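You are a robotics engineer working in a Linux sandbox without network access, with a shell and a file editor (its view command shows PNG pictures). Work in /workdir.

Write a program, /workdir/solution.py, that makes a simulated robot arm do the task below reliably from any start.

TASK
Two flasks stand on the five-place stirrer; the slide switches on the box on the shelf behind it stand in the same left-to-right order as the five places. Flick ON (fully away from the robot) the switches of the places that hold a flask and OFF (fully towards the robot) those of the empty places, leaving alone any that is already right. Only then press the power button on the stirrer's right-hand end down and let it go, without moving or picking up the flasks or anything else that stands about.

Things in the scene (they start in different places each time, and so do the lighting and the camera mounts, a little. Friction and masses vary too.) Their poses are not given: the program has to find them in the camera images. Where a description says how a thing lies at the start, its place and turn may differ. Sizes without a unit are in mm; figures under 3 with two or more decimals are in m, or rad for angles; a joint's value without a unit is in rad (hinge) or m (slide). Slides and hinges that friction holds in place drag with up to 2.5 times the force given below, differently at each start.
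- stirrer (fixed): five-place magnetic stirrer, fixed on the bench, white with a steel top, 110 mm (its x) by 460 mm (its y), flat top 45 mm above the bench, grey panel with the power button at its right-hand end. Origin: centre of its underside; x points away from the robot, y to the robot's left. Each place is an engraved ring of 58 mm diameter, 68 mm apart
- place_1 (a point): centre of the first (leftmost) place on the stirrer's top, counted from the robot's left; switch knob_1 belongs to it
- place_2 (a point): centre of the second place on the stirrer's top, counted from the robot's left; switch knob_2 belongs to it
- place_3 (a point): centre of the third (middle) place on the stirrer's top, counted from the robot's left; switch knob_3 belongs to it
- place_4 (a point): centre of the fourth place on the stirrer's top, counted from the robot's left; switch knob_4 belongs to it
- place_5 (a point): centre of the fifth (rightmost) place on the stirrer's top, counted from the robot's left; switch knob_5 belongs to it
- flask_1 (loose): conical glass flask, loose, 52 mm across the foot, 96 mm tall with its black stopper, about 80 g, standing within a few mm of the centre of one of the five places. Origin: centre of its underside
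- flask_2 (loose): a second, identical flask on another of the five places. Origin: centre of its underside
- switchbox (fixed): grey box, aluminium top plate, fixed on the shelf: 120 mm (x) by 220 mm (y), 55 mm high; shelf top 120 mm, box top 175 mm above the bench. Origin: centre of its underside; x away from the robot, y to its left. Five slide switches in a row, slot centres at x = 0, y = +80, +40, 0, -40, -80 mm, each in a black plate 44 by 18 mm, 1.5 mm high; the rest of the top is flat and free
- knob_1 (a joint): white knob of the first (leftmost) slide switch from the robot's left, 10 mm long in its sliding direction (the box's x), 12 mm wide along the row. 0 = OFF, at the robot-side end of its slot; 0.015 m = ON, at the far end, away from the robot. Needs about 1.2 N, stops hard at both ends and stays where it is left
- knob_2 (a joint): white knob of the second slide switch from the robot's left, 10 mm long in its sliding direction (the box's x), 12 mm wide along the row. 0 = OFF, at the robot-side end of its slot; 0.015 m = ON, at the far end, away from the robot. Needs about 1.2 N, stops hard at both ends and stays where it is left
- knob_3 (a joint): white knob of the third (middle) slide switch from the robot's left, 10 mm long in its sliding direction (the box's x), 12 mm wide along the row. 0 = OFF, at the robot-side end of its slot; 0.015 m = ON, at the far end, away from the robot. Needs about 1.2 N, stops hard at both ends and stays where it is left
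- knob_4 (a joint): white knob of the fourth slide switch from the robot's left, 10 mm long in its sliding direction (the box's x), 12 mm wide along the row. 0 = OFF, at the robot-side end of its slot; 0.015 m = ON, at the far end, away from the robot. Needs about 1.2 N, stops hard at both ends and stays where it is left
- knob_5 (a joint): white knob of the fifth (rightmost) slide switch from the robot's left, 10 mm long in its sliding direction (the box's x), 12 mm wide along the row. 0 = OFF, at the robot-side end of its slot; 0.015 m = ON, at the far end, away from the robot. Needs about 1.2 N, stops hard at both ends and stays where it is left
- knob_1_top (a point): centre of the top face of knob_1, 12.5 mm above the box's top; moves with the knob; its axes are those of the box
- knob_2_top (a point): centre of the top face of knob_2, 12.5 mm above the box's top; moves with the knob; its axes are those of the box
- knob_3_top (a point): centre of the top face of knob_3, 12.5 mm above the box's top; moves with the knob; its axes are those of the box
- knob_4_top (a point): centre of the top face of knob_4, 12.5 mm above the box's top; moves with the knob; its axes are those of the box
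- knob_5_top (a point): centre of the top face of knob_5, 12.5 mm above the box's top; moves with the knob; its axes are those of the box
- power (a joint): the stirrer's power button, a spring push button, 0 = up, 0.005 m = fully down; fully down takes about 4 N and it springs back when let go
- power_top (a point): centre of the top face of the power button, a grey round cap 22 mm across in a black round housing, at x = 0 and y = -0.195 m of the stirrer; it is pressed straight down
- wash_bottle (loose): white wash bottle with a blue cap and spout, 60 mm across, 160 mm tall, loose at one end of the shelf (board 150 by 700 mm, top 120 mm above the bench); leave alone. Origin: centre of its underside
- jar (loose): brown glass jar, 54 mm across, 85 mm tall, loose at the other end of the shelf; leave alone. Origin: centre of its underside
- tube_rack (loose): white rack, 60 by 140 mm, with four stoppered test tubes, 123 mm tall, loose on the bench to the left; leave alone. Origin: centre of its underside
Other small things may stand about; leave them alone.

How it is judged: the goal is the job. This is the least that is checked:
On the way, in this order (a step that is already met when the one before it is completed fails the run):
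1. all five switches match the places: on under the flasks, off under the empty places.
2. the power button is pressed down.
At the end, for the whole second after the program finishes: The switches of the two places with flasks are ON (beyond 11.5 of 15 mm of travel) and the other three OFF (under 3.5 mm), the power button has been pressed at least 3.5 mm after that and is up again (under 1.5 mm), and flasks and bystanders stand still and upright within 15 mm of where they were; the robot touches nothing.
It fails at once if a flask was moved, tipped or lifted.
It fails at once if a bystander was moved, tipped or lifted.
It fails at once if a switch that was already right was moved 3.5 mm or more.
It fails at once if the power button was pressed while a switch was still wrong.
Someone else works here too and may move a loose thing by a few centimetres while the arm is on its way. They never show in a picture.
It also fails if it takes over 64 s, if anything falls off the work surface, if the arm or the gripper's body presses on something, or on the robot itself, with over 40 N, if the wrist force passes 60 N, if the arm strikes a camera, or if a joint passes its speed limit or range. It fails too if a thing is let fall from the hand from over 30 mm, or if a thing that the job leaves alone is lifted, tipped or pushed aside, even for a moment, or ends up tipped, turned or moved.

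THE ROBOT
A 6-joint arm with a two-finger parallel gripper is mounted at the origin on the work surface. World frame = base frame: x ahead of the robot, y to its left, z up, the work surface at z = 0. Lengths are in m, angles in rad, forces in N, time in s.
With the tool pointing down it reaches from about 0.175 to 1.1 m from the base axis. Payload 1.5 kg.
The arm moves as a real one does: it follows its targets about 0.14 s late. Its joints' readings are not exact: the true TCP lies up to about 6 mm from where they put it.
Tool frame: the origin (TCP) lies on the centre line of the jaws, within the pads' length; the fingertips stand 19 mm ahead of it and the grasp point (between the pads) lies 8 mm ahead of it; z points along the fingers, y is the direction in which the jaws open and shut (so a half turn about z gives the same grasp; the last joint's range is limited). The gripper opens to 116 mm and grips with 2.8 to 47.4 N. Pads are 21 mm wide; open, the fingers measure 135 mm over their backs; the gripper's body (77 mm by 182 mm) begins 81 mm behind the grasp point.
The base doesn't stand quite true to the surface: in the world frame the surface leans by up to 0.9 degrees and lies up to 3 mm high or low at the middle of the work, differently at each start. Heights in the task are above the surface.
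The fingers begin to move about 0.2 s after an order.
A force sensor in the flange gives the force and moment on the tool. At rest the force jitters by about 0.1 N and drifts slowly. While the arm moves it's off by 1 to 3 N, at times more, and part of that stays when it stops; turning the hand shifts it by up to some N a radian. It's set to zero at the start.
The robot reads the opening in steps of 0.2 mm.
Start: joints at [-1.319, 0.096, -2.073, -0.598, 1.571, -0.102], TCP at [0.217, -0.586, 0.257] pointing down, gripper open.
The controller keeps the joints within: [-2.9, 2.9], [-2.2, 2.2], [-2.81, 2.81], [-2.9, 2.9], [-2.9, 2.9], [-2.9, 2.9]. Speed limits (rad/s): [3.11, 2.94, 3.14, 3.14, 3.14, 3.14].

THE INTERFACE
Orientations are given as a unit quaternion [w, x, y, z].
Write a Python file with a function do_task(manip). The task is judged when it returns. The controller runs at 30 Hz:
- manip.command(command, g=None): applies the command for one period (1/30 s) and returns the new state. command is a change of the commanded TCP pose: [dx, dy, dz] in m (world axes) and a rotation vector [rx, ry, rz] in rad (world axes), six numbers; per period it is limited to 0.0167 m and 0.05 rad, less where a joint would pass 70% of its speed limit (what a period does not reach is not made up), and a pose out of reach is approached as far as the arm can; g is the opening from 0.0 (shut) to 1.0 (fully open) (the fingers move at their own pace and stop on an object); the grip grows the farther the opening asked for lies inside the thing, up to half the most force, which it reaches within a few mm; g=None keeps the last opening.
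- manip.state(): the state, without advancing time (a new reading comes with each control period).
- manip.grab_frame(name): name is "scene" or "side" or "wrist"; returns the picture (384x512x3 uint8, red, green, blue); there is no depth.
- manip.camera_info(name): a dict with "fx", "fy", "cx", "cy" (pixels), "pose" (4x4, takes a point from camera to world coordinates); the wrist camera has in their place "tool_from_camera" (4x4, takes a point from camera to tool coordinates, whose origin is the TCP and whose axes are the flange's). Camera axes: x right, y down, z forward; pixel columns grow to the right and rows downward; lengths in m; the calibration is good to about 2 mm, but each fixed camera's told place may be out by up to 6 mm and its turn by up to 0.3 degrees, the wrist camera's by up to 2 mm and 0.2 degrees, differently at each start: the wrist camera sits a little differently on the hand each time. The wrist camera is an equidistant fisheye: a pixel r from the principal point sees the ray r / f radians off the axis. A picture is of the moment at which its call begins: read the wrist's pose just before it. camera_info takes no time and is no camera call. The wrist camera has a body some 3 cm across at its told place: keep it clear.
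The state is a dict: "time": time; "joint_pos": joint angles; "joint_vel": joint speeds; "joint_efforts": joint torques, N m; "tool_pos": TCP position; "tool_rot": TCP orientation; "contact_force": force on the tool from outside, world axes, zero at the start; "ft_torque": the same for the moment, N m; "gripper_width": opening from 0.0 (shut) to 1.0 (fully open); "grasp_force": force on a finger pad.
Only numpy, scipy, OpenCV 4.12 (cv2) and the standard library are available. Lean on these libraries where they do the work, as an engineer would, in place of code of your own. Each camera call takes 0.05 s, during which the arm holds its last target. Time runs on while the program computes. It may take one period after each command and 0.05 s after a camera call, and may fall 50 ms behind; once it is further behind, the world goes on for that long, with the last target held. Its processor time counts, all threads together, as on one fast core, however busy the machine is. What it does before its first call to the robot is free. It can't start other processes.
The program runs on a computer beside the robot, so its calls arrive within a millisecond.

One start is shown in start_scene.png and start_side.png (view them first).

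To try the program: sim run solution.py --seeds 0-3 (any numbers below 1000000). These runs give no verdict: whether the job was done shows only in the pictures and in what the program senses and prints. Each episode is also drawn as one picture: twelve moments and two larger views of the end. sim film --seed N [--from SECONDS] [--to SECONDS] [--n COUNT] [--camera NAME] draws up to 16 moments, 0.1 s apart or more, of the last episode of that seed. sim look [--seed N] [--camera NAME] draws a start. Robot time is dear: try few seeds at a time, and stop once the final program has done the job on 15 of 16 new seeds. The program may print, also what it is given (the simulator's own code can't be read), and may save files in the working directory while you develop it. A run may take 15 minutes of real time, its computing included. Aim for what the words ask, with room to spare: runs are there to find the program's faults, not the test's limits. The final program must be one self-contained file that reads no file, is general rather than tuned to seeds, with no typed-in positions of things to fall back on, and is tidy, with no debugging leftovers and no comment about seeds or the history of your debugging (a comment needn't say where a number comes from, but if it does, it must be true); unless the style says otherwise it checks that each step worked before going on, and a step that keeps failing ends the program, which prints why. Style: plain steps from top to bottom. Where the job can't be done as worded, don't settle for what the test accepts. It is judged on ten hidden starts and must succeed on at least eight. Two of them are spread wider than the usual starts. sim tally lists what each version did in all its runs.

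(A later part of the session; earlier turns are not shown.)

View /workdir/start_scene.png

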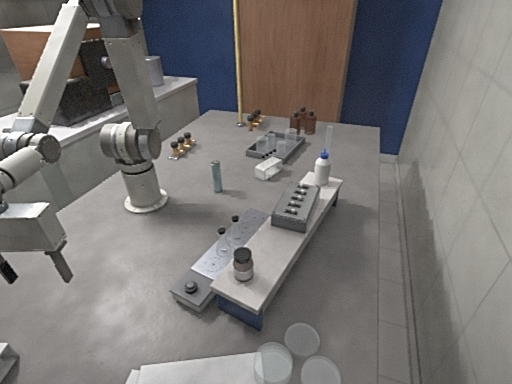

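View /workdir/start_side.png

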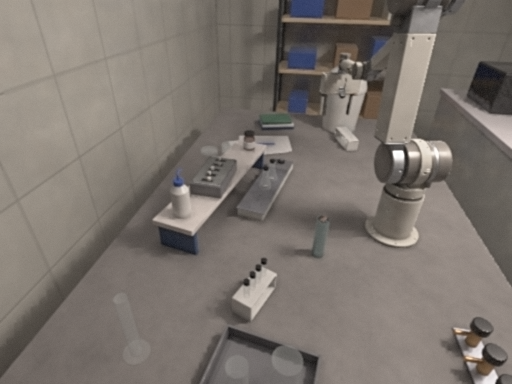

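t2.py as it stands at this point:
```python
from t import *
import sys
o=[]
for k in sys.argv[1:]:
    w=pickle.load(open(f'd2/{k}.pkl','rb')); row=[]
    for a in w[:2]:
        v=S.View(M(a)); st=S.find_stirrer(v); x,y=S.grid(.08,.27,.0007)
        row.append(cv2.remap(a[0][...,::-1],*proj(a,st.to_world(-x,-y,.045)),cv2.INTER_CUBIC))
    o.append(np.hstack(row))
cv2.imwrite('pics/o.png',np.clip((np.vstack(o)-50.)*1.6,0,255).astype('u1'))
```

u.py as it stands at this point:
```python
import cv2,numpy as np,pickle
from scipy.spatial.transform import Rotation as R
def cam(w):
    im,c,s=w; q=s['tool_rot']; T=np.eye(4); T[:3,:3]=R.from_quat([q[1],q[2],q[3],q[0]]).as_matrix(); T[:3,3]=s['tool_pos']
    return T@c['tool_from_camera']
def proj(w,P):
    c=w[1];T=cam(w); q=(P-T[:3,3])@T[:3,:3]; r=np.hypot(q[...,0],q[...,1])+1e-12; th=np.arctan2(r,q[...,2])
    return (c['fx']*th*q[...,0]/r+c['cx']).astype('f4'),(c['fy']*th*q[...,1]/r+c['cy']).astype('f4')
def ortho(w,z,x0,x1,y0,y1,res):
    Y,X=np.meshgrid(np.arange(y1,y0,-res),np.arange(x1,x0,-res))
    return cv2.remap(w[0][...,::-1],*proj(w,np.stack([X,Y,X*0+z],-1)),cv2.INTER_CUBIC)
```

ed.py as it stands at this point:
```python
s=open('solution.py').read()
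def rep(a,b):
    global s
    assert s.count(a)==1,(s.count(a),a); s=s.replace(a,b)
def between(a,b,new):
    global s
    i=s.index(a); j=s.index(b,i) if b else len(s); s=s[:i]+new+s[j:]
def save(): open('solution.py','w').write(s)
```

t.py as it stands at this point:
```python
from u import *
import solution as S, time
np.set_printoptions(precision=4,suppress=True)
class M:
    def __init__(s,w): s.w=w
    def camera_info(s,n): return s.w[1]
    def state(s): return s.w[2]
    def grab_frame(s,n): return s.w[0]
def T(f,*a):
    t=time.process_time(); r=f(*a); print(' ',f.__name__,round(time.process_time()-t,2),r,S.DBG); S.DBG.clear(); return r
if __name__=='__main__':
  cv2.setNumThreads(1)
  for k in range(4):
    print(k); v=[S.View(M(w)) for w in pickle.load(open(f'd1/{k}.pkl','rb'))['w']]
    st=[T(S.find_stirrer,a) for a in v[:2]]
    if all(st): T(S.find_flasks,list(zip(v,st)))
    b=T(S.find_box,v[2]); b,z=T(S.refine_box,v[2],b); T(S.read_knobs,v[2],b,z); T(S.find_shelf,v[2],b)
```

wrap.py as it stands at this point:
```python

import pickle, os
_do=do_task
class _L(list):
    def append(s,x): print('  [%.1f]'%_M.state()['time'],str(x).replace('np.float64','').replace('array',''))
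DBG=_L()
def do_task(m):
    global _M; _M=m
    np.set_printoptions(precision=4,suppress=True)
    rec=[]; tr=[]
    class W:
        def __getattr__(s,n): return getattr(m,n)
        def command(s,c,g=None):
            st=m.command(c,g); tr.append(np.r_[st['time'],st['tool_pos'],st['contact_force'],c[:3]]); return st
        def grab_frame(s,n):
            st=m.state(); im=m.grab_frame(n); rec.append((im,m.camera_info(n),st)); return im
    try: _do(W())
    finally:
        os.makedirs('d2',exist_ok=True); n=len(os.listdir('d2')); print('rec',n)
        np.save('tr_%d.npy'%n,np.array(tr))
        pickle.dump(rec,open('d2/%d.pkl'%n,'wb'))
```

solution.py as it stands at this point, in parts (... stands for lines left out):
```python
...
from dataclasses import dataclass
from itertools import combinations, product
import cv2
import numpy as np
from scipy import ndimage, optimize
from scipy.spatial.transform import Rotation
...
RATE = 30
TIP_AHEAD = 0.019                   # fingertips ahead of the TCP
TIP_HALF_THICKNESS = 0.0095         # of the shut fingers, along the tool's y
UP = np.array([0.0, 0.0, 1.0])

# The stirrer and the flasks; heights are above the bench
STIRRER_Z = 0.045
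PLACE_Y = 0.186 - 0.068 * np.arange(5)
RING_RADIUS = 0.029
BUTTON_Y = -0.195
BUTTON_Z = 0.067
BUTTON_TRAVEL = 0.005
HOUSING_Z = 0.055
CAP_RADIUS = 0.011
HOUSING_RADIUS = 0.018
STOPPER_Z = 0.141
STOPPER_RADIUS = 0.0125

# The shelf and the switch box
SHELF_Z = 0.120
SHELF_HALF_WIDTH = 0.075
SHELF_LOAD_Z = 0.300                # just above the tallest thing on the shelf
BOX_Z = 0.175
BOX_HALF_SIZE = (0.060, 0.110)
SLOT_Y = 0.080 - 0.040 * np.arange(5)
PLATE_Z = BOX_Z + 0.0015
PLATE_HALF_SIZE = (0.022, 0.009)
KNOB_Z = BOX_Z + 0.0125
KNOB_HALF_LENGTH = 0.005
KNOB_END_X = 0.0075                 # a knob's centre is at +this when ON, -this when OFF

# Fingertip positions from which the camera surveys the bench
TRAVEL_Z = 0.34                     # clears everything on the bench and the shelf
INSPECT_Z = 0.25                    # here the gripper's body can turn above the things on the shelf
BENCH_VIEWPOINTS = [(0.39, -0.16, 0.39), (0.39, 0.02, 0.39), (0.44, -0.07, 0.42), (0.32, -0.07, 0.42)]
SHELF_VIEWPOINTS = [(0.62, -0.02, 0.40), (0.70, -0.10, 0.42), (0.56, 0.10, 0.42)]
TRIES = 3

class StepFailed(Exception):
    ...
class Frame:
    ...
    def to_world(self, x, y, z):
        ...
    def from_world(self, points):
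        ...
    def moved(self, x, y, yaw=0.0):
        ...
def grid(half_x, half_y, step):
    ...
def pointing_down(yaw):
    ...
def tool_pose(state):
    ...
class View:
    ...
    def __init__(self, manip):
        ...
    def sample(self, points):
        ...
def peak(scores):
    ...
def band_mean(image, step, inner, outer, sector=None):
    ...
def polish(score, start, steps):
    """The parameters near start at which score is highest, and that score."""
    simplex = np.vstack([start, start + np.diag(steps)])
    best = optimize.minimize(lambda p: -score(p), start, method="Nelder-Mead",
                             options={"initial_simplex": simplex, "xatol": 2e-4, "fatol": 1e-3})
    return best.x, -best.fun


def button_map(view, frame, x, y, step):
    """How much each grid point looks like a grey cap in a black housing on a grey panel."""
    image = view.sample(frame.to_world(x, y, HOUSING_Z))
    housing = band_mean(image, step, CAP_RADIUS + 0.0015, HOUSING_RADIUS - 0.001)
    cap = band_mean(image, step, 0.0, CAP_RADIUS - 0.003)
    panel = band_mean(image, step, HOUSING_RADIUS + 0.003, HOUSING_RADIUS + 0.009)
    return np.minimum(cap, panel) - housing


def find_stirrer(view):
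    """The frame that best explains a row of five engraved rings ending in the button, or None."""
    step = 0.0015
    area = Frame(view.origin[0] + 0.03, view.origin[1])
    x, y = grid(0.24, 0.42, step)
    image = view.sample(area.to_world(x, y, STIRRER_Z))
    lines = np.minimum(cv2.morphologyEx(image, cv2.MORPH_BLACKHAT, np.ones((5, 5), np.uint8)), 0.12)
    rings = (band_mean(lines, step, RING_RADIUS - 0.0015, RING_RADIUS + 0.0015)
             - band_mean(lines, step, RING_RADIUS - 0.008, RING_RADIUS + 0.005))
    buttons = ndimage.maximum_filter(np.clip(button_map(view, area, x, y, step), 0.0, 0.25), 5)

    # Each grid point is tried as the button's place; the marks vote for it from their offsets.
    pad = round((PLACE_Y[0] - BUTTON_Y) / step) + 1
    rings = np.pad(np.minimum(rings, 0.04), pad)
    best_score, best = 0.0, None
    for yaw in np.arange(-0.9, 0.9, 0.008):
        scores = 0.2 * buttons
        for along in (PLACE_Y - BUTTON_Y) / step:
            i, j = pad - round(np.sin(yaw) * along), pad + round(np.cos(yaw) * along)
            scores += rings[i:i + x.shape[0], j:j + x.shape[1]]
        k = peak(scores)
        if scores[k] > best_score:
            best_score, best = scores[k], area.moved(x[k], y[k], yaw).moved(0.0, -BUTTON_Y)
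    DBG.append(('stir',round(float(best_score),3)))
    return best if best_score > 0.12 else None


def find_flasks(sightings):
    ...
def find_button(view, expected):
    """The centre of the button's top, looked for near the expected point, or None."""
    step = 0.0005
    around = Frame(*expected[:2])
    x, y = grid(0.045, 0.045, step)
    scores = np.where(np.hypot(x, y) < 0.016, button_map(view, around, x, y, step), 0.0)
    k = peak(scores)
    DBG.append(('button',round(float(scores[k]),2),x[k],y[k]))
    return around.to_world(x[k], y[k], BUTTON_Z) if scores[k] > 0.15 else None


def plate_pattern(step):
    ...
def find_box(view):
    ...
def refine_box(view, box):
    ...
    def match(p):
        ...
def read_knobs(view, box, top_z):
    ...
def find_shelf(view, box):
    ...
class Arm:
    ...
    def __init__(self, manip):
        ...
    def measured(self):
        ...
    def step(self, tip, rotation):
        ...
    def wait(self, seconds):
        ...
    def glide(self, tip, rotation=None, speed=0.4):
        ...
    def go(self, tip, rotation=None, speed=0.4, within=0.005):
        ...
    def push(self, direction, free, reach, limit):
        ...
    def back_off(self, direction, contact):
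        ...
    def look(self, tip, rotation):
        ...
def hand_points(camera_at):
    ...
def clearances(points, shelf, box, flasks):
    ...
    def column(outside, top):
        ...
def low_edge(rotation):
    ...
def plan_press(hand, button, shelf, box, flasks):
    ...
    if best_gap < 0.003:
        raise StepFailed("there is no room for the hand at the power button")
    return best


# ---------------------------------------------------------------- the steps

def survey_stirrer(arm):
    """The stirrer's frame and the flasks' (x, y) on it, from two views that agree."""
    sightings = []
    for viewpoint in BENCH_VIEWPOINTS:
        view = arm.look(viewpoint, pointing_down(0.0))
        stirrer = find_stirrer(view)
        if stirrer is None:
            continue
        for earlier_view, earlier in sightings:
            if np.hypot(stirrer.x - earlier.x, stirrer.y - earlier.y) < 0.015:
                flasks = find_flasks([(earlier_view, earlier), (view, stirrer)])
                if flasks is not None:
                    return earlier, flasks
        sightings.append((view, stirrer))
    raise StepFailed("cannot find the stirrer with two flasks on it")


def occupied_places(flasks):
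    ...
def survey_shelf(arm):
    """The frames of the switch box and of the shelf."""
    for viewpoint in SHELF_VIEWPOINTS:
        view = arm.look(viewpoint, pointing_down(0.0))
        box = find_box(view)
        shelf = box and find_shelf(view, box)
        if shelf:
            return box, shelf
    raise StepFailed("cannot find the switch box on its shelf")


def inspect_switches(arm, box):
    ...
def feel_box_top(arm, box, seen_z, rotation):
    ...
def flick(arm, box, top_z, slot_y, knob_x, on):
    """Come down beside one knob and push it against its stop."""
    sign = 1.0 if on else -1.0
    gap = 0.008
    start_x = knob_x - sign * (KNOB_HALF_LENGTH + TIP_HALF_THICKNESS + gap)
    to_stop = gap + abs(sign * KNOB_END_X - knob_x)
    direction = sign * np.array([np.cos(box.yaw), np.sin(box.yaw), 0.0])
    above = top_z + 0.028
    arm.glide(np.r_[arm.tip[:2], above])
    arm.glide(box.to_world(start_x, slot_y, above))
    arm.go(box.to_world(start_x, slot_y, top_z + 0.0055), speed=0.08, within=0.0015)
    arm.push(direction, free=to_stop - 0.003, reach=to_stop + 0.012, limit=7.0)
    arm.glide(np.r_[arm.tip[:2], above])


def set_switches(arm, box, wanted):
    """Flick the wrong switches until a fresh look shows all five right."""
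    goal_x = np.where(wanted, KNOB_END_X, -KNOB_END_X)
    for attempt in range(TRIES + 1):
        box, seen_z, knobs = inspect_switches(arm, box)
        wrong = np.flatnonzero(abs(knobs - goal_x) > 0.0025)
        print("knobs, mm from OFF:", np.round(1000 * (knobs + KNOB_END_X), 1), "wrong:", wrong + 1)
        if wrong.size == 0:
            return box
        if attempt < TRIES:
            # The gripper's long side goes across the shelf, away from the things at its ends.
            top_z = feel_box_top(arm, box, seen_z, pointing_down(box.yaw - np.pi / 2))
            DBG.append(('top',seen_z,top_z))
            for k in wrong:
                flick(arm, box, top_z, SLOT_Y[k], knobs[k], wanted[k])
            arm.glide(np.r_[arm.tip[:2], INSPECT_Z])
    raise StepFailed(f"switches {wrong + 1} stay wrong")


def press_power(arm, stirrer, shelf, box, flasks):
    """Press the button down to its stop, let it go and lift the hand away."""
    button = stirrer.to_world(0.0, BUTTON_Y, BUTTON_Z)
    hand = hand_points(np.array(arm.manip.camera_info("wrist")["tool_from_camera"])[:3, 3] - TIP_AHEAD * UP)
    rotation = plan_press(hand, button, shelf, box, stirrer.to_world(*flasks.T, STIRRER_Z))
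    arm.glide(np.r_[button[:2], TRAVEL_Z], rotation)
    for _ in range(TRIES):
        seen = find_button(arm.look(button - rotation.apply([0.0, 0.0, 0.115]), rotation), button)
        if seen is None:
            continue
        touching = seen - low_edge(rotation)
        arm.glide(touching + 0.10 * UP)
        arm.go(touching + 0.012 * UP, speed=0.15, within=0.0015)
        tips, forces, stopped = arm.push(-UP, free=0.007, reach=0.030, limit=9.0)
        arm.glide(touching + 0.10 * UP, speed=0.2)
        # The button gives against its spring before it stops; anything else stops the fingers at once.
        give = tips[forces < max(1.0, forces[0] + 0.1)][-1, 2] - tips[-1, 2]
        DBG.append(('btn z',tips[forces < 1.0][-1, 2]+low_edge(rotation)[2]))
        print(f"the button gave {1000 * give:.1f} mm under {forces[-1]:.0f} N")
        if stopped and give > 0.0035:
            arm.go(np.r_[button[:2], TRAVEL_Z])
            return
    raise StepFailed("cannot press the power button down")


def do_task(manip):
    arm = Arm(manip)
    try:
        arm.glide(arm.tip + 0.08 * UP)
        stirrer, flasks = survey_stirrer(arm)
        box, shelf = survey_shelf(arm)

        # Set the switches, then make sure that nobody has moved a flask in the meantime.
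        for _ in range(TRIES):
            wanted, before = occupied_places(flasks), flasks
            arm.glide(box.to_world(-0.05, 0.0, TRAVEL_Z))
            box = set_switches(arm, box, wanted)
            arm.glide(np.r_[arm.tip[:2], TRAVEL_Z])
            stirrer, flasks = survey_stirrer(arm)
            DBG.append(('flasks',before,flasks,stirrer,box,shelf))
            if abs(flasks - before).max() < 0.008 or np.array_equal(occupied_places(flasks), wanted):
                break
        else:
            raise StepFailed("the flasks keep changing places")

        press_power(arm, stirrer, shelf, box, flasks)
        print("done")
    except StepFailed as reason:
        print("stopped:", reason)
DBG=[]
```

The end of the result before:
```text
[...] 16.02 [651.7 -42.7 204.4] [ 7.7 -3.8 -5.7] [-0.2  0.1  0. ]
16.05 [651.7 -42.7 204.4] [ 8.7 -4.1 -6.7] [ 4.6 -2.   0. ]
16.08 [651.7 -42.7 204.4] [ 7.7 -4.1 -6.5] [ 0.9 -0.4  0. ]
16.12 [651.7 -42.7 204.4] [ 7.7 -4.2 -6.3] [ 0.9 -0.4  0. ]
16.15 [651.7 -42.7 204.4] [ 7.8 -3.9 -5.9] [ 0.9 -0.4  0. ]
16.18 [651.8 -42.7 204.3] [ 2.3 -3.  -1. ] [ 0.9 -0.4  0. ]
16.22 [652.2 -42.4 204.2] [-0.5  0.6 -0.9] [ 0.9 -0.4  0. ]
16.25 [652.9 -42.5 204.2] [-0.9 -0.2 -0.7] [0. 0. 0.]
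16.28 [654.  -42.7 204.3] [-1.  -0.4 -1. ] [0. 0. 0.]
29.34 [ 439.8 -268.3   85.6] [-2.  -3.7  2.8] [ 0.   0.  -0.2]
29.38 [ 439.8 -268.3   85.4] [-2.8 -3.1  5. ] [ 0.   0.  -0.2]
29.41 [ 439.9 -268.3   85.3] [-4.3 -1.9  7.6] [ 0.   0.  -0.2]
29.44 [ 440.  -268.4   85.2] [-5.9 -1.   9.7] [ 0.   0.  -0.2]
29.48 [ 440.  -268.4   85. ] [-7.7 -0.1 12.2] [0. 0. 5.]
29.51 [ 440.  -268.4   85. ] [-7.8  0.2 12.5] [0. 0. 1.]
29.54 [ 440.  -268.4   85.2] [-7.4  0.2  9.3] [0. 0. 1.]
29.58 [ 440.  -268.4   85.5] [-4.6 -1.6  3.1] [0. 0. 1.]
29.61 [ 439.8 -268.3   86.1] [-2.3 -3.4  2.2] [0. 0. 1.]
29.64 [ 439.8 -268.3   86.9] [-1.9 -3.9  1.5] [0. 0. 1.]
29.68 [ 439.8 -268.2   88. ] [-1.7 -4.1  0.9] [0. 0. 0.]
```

```bash
cd /workdir; (sim run dev.py --seeds 24-26;  sim run dev.py --seeds 18) | grep -v "'push'" | cut -c1-330
```

```text
seed 24: ran (40.84 s, 0.91 s of it while the program computed)
  peaks (forces smoothed over 0.04 s; joint_speed as a share of its limit): {'wrist_N': 13.87, 'joint_speed': 0.45}
  printed:
      [2.9] ('stir', 0.155)
      [4.4] ('stir', 0.22)
      [4.5] ('flask', 0.78)
      [4.5] ('flask', 0.72)
      [4.5] ('flask3', 0.03)
      [6.0] ('box', (0.77), ([ 0.0019, -0.0006,  0.011 ,  0.0048]))
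      [6.2] ('shelf', 0.214)
    flask on place 4: 14 mm from its centre, 65 mm from the next
    flask on place 5: 35 mm from its centre, 102 mm from the next
      [7.9] ('box', (0.77), ([-0.0009,  0.001 ,  0.0009,  0.0043]))
    knobs, mm from OFF: [ 1.  14.5 15.   0.2 14.5] wrong: [2 3 4]
      [12.4] ('top', (0.1793325258311028), (0.1807877820269001))
      [27.3] ('box', (0.77), ([-0.0001, -0.    ,  0.0022,  0.0045]))
    knobs, mm from OFF: [ 1.   0.5  0.2 15.  14.2] wrong: []
      [29.6] ('stir', 0.149)
      [31.1] ('stir', 0.218)
      [31.2] ('flask', 0.77)
      [31.2] ('flask', 0.72)
      [31.2] ('flask3', 0.03)
      [31.2] ('flasks', ([[-0.013, -0.014],
           [-0.011, -0.119]]), ([[-0.013, -0.014],
           [-0.012, -0.12 ]]), Frame(x=(0.4715918101715078), y=(0.037848777114512594), yaw=(0.33200000000000107)), Frame(x=(0.6592057833734812), y=(-0.013449262618523855), yaw=(0.43416027782696914)), Frame(x=(0.6740498714770699), y=(-0.010526036252499751), yaw=(0.2435340299327875)))
      [31.2] ('plan', ([ 0.,  7., 14.]), (0.0265), 'edge', (0.093))
      [33.5] ('button', 0.38, (-0.0015), (0.001))
      [38.3] ('btn z', (0.06946355914111602))
    the button gave 5.6 mm under 9 N
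    done
    rec 7
seed 25: ran (48.46 s, 0.99 s of it while the program computed)
  peaks (forces smoothed over 0.04 s; joint_speed as a share of its limit): {'wrist_N': 19.08, 'joint_speed': 0.44}
  printed:
      [3.0] ('stir', 0.226)
      [4.4] ('stir', 0.201)
      [4.5] ('flask', 0.78)
      [4.5] ('flask', 0.71)
      [4.5] ('flask3', 0.01)
      [6.1] ('box', (0.78), ([-0.0005, -0.0013,  0.007 ,  0.0036]))
      [6.2] ('shelf', 0.211)
    flask on place 1: 28 mm from its centre, 42 mm from the next
    flask on place 4: 31 mm from its centre, 40 mm from the next
      [8.0] ('box', (0.78), ([-0.    ,  0.0002, -0.0003,  0.0035]))
    knobs, mm from OFF: [ 1.  15.  15.2  0.7 14.8] wrong: [1 2 3 4 5]
      [12.6] ('top', (0.17848600947043586), (0.17911018106758358))
      [35.3] ('box', (0.79), ([-0.0002,  0.    , -0.0021,  0.0033]))
    knobs, mm from OFF: [15.2  0.5  0.7 16.   1.2] wrong: []
      [37.7] ('stir', 0.231)
      [39.2] ('stir', 0.206)
      [39.2] ('flask', 0.79)
      [39.2] ('flask', 0.72)
      [39.2] ('flask3', 0.01)
      [39.2] ('flasks', ([[-0.009,  0.159],
           [ 0.01 , -0.047]]), ([[-0.009,  0.159],
           [ 0.01 , -0.047]]), Frame(x=(0.5259339086667876), y=(-0.061747694311920925), yaw=(-0.059999999999999276)), Frame(x=(0.6860758529733082), y=(-0.009713433090513514), yaw=(-0.17539654312825553)), Frame(x=(0.7002299539351426), y=(-0.01041393422919191), yaw=(-0.03549190727388546)))
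      [39.2] ('plan', ([0., 0., 0.]), (0.0257), 'edge', (0.102))
      [41.8] ('button', 0.6, (-0.0045000000000000005), (-0.001))
      [45.9] ('btn z', (0.07221551770805529))
    the button gave 5.4 mm under 14 N
    done
    rec 8
seed 26: ran (32.73 s, 0.97 s of it while the program computed)
  peaks (forces smoothed over 0.04 s; joint_speed as a share of its limit): {'wrist_N': 20.3, 'joint_speed': 0.48}
  printed:
      [2.9] ('stir', 0.222)
      [4.3] ('stir', 0.233)
      [4.4] ('flask', 0.99)
      [4.4] ('flask', 0.88)
      [4.4] ('flask3', 0.21)
      [6.0] ('box', (0.81), ([-0.0002,  0.0003,  0.0169,  0.0021]))
      [6.1] ('shelf', 0.174)
    flask on place 3: 32 mm from its centre, 40 mm from the next
    flask on place 5: 9 mm from its centre, 60 mm from the next
      [8.1] ('box', (0.82), ([ 0.0001, -0.0003,  0.0051,  0.0024]))
    knobs, mm from OFF: [ 0.  14.5 14.5  0.7 14.8] wrong: [2]
      [12.8] ('top', (0.17744169144451136), (0.17786269254000536))
      [19.5] ('box', (0.81), ([-0.0003, -0.0001,  0.0042,  0.0024]))
    knobs, mm from OFF: [ 0.5  0.  14.8  0.7 14.5] wrong: []
      [21.6] ('stir', 0.218)
      [23.0] ('stir', 0.234)
      [23.1] ('flask', 1.0)
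      [23.1] ('flask', 0.87)
      [23.1] ('flask3', 0.16)
      [23.1] ('flasks', ([[-0.011,  0.08 ],
           [-0.004, -0.078]]), ([[-0.011,  0.08 ],
           [-0.002, -0.079]]), Frame(x=(0.44980763155833325), y=(-0.05704610315812417), yaw=(-0.13999999999999935)), Frame(x=(0.5855942754360919), y=(-0.10988488564334328), yaw=(0.08613289321879601)), Frame(x=(0.5917387604218316), y=(-0.10869495015587467), yaw=(0.12688027794001316)))
      [23.1] ('plan', ([30.,  0.,  0.]), (0.026), 'edge', (0.111))
      [25.6] ('button', 0.42, (0.001), (-0.003))
      [30.2] ('btn z', (0.06943465723569095))
    the button gave 5.4 mm under 11 N
    done
    rec 6
seed 24 drawn, picture: /workdir/pics/film_15_24.png
seed 25 drawn, picture: /workdir/pics/film_15_25.png
seed 26 drawn, picture: /workdir/pics/film_15_26.png
3 run
seed 18: ran (33.1 s, 0.97 s of it while the program computed)
  peaks (forces smoothed over 0.04 s; joint_speed as a share of its limit): {'wrist_N': 15.61, 'joint_speed': 0.47}
  printed:
      [2.9] ('stir', 0.162)
      [4.4] ('stir', 0.196)
      [4.5] ('flask', 0.93)
      [4.5] ('flask', 0.66)
      [4.5] ('flask3', 0.15)
      [6.1] ('box', (0.77), ([ 0.    , -0.0013, -0.0161,  0.0065]))
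      [6.2] ('shelf', 0.187)
    flask on place 3: 27 mm from its centre, 41 mm from the next
    flask on place 5: 23 mm from its centre, 49 mm from the next
      [8.1] ('box', (0.79), ([ 0.0005, -0.0001, -0.0035,  0.0086]))
    knobs, mm from OFF: [ 0.2 13.8 14.5  0.  14.5] wrong: [2]
      [13.0] ('top', (0.18361908314612185), (0.18248594695808534))
      [19.6] ('box', (0.78), ([-0.0002, -0.    ,  0.0016,  0.0087]))
    knobs, mm from OFF: [ 0.7 -0.3 14.8  0.2 14.5] wrong: []
      [22.1] ('stir', 0.176)
      [23.6] ('stir', 0.199)
      [23.7] ('flask', 0.92)
      [23.7] ('flask', 0.65)
      [23.7] ('flask3', 0.18)
      [23.7] ('flasks', ([[-0.004,  0.023],
           [-0.011, -0.066]]), ([[-0.003,  0.024],
           [-0.011, -0.066]]), Frame(x=(0.5240548011889469), y=(0.04239789588490625), yaw=(0.1320000000000009)), Frame(x=(0.6265404941956305), y=(0.11204500940941894), yaw=(0.2219748988720687)), Frame(x=(0.6320345621022971), y=(0.11373069925253564), yaw=(0.27386870936555935)))
      [23.7] ('plan', ([ 0., 14.,  0.]), (0.0248), 'edge', (0.076))
      [26.1] ('button', 0.54, (-0.002), (-0.0025))
      [28.2] ('go', ([ 0.5, -0.5,  0.5]))
      [30.5] ('btn z', (0.07263151540747996))
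    the button gave 5.6 mm under 11 N
    done
    rec 9
seed 18 drawn, picture: /workdir/pics/film_16_18.png
1 run
```

```bash
cd /workdir; python3 t2.py 7 8 6 9 0; cp pics/o.png pics/o2.png; python3 -c "
from u import *
W=[pickle.load(open(f'd2/{k}.pkl','rb')) for k in (7,9,3)]
cv2.imwrite('pics/o.png',np.vstack([np.hstack([w[0][0],w[2][0],w[-1][0]]) for w in W])[...,::-1])"; sim film --seed 24 --from 35.5 --to 38 --n 4 --camera scene
```

View /workdir/pics/o2.png

View /workdir/pics/o.png

```text
picture: /workdir/pics/part_4_24.png
```

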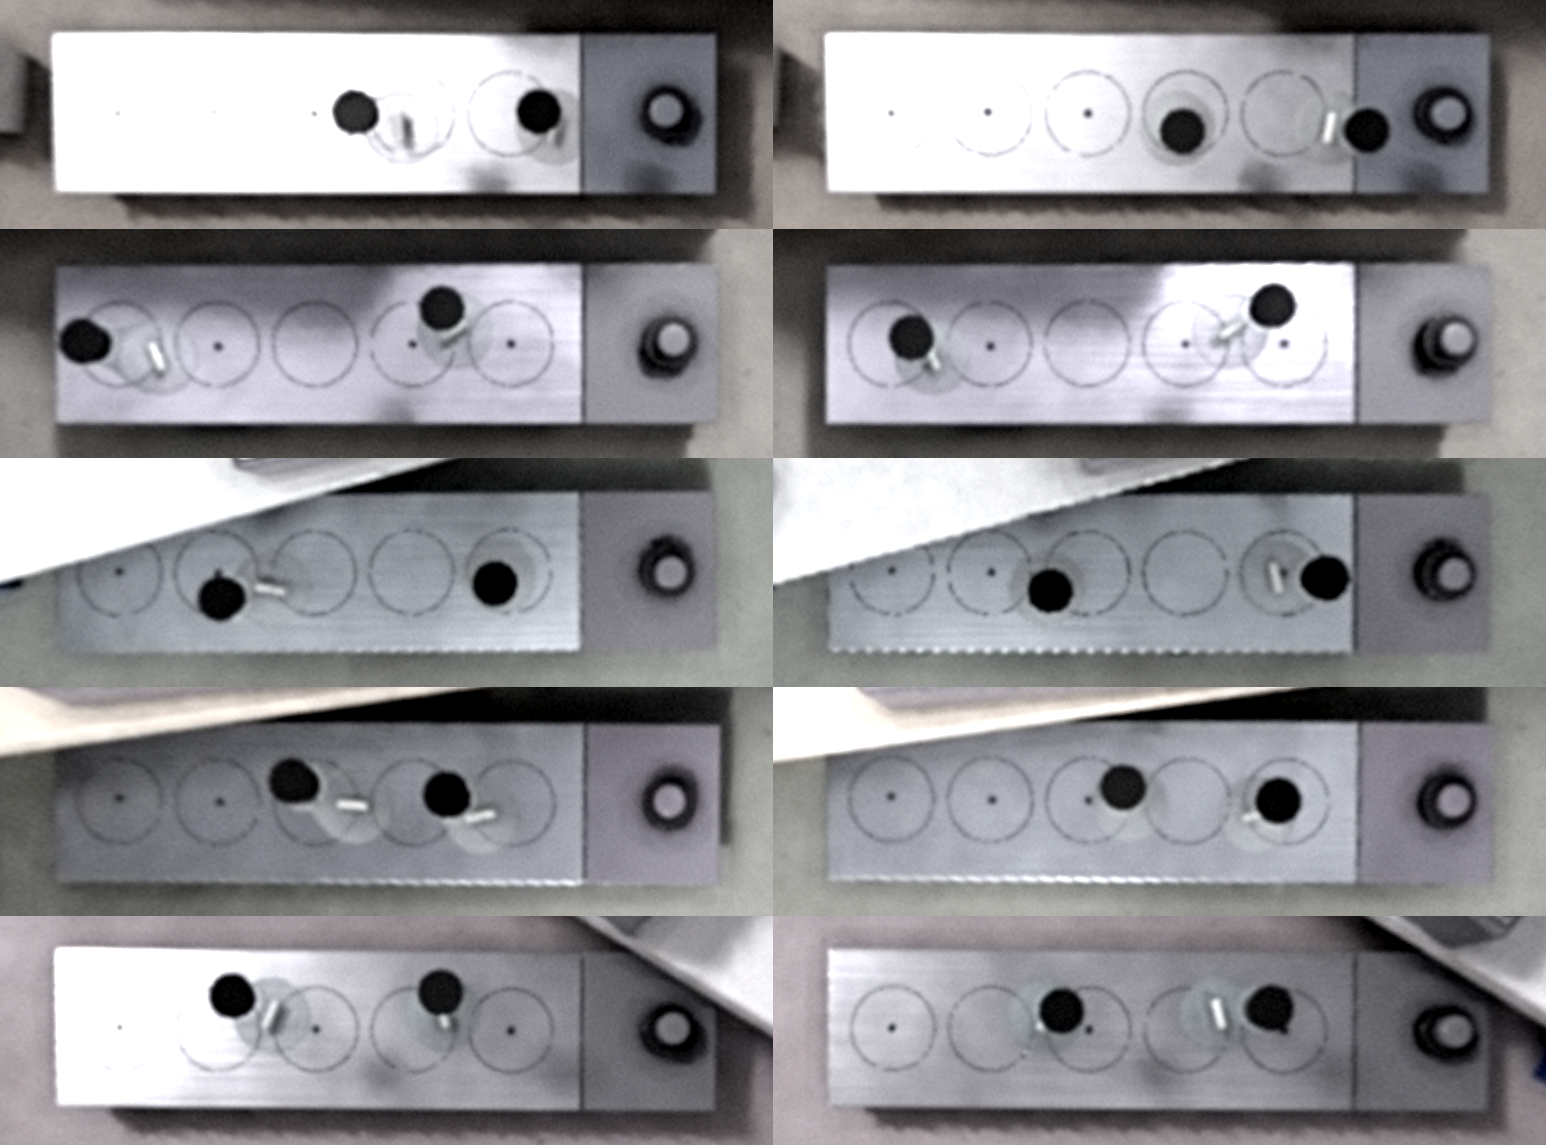

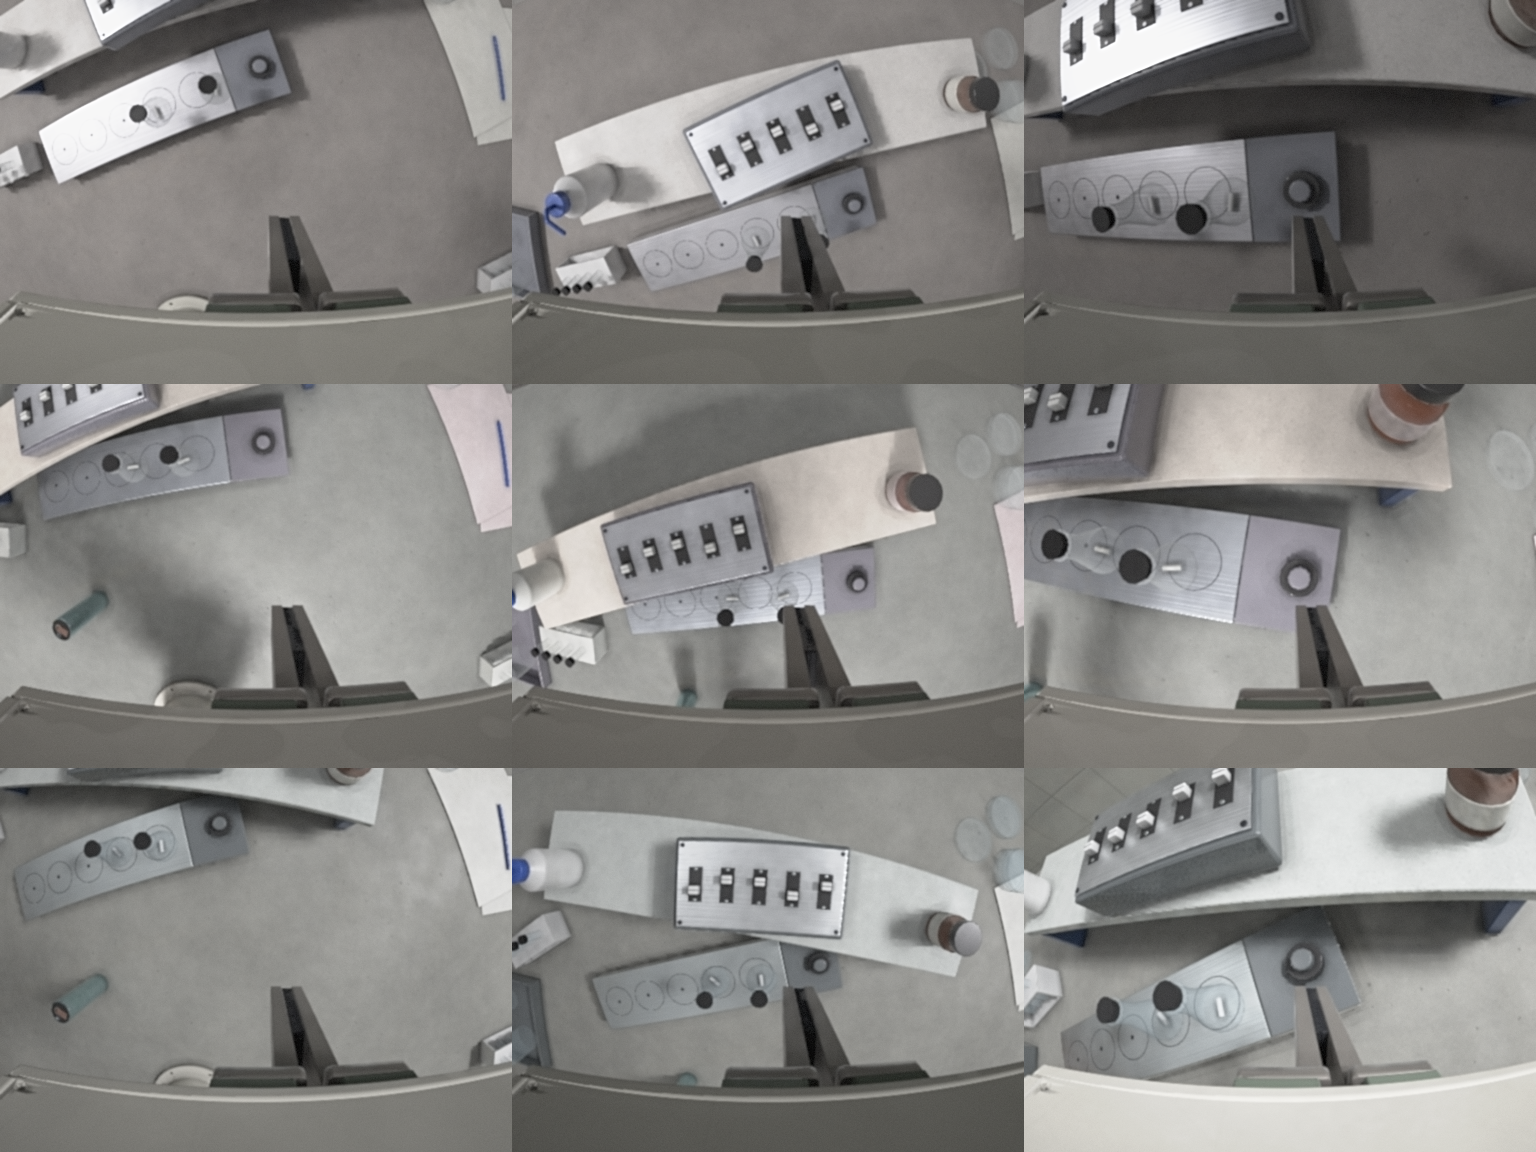

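```bash
cd /workdir; python3 - <<'E'
from ed import *
rep("BUTTON_Z = 0.067","BUTTON_Z = 0.066")
rep("HOUSING_Z = 0.055","HOUSING_Z = 0.058")
rep("def button_map(view, frame, x, y, step):","def button_map(view, points, step):")
rep("view.sample(frame.to_world(x, y, HOUSING_Z))","view.sample(points)")
rep("    buttons = ndimage.maximum_filter(np.clip(button_map(view, area, x, y, step), 0.0, 0.25), 5)","    buttons = button_map(view, area.to_world(x, y, HOUSING_Z), step)\n    buttons = ndimage.maximum_filter(np.clip(buttons, 0.0, 0.25), 5)")
rep("    scores = np.where(np.hypot(x, y) < 0.016, button_map(view, around, x, y, step), 0.0)","    scores = button_map(view, around.to_world(x, y, expected[2] - 0.002), step)\n    scores[np.hypot(x, y) > 0.018] = 0.0")
rep("around.to_world(x[k], y[k], BUTTON_Z) if scores[k] > 0.15","around.to_world(x[k], y[k], expected[2]) if scores[k] > 0.12")
between("# Fingertip positions from","TRIES = 3",'''# Where the fingertips go for travelling and for looking
TRAVEL_Z = 0.34                     # clears everything on the bench and the shelf
INSPECT_Z = 0.25                    # the gripper's body can turn above the things on the shelf
SURVEY_Z = 0.39
FIRST_AIM = (0.47, -0.03)           # the search for the stirrer starts in front of the robot
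SURVEY_OFFSETS = [(-0.08, -0.09), (-0.08, 0.09), (-0.03, 0.0), (-0.13, -0.06), (-0.13, 0.15)]
SHELF_VIEWPOINTS = [(0.62, -0.02, 0.40), (0.70, -0.10, 0.42), (0.56, 0.10, 0.42)]

''')
between("def survey_stirrer","        stirrer = find_stirrer",'''def survey_stirrer(arm, aim):
    """The stirrer's frame and the flasks' (x, y) on it, from two views that agree."""
    sightings = []
    for dx, dy in SURVEY_OFFSETS:
        view = arm.look((max(aim[0] + dx, 0.32), aim[1] + dy, SURVEY_Z), pointing_down(0.0))
''')
rep("        sightings.append((view, stirrer))\n","        sightings.append((view, stirrer))\n        aim = stirrer.x, stirrer.y\n")
rep("        stirrer, flasks = survey_stirrer(arm)\n        box","        stirrer, flasks = survey_stirrer(arm, FIRST_AIM)\n        box")
rep("survey_stirrer(arm)\n","survey_stirrer(arm, (stirrer.x, stirrer.y))\n")
rep('''    """Flick the wrong switches until a fresh look shows all five right."""''','''    """Flick the wrong switches until a fresh look shows all five right.

    Returns the box's frame and how much higher than its nominal height the arm finds it.
    """''')
rep("            return box\n","            return box, seen_z - BOX_Z\n")
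rep("box = set_switches(","box, rise = set_switches(")
rep("def press_power(arm, stirrer, shelf, box, flasks):","def press_power(arm, stirrer, shelf, box, flasks, rise):")
rep("press_power(arm, stirrer, shelf, box, flasks)\n","press_power(arm, stirrer, shelf, box, flasks, rise)\n")
rep("arm.look(button - rotation.apply([0.0, 0.0, 0.115]), rotation), button)","arm.look(button - rotation.apply([0.0, 0.0, 0.13]), rotation), button)")
rep("    arm.glide(np.r_[button[:2], TRAVEL_Z], rotation)\n","    button = button + rise * UP\n    arm.glide(np.r_[button[:2], TRAVEL_Z], rotation)\n")
rep("speed=0.08, within=0.0015","speed=0.08, within=0.002")
rep("speed=0.15, within=0.0015","speed=0.15, within=0.002")
rep("    for attempt in range(TRIES + 1):\n","    arm.glide(box.to_world(-0.05, 0.0, TRAVEL_Z))\n    for attempt in range(TRIES + 1):\n")
rep("            arm.glide(box.to_world(-0.05, 0.0, TRAVEL_Z))\n            box, rise","            box, rise")
save()
E
cat > t3.py <<'E'
from t import *
tiles=[]
for k in (0,2,3,4,5,6,7,8,9):
    w=pickle.load(open(f'd2/{k}.pkl','rb')); v=[S.View(M(a)) for a in w]
    st=S.find_stirrer(v[0]); b=S.find_box(v[2]); b,z=S.refine_box(v[3],b)
    e=st.to_world(0,S.BUTTON_Y,S.BUTTON_Z+z-S.BOX_Z); p=S.find_button(v[-1],e)
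    x,y=S.grid(.03,.03,.0002); t=cv2.remap(w[-1][0][...,::-1],*proj(w[-1],S.Frame(*p[:2]).to_world(-x,-y,p[2])),cv2.INTER_CUBIC)
    cv2.circle(t,(150,150),55,(0,255,0),1); tiles.append(t)
    # negative test: blank the stirrer out of the picture
    u,vv=proj(w[0],st.to_world(np.array([-.06,-.06,.06,.06]),np.array([-.24,.24,.24,-.24]),.045))
    im=w[0][0].copy(); m=np.zeros(im.shape[:2],'u1'); cv2.fillPoly(m,[np.c_[u,vv].astype('i4')],1); m=cv2.dilate(m,np.ones((15,15)))
    S.find_stirrer(S.View(M((cv2.inpaint(im,m,3,cv2.INPAINT_TELEA),*w[0][1:]))))
    S.find_box(v[0])
    print(k,str([d for d in S.DBG]).replace('np.float64','')); S.DBG.clear()
cv2.imwrite('pics/o.png',np.vstack([np.hstack(tiles[:5]),np.hstack(tiles[4:])]))
E
python3 t3.py | sed 's/, array([^)]*)//g'
```

View /workdir/pics/o.png

```text
0 [('stir', 0.224), ('box', (0.69)), ('box', (0.76)), ('button', 0.47, (-0.003), (0.001)), ('stir', 0.055), ('box', (0.28))]
2 [('stir', 0.222), ('box', (0.8)), ('box', (0.81)), ('button', 0.49, (0.0), (0.0005)), ('stir', 0.056), ('box', (0.26))]
3 [('stir', 0.198), ('box', (0.78)), ('box', (0.79)), ('button', 0.32, (-0.006500000000000001), (-0.0025)), ('stir', 0.049), ('box', (0.3))]
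4 [('stir', 0.241), ('box', (0.75)), ('box', (0.74)), ('button', 0.42, (0.004), (0.0015)), ('stir', 0.054), ('box', (0.33))]
5 [('stir', 0.187), ('box', (0.79)), ('box', (0.77)), ('button', 0.36, (0.0005), (-0.0015)), ('stir', 0.046), ('box', (0.35))]
6 [('stir', 0.222), ('box', (0.81)), ('box', (0.82)), ('button', 0.44, (0.0035), (0.0)), ('stir', 0.074), ('box', (0.61))]
7 [('stir', 0.155), ('box', (0.77)), ('box', (0.77)), ('button', 0.4, (0.002), (-0.0035)), ('stir', 0.059), ('box', (0.33))]
8 [('stir', 0.226), ('box', (0.78)), ('box', (0.78)), ('button', 0.62, (-0.001), (0.0)), ('stir', 0.042), ('box', (0.4))]
9 [('stir', 0.162), ('box', (0.77)), ('box', (0.79)), ('button', 0.56, (-0.002), (-0.0025)), ('stir', 0.06), ('box', (0.51))]
```

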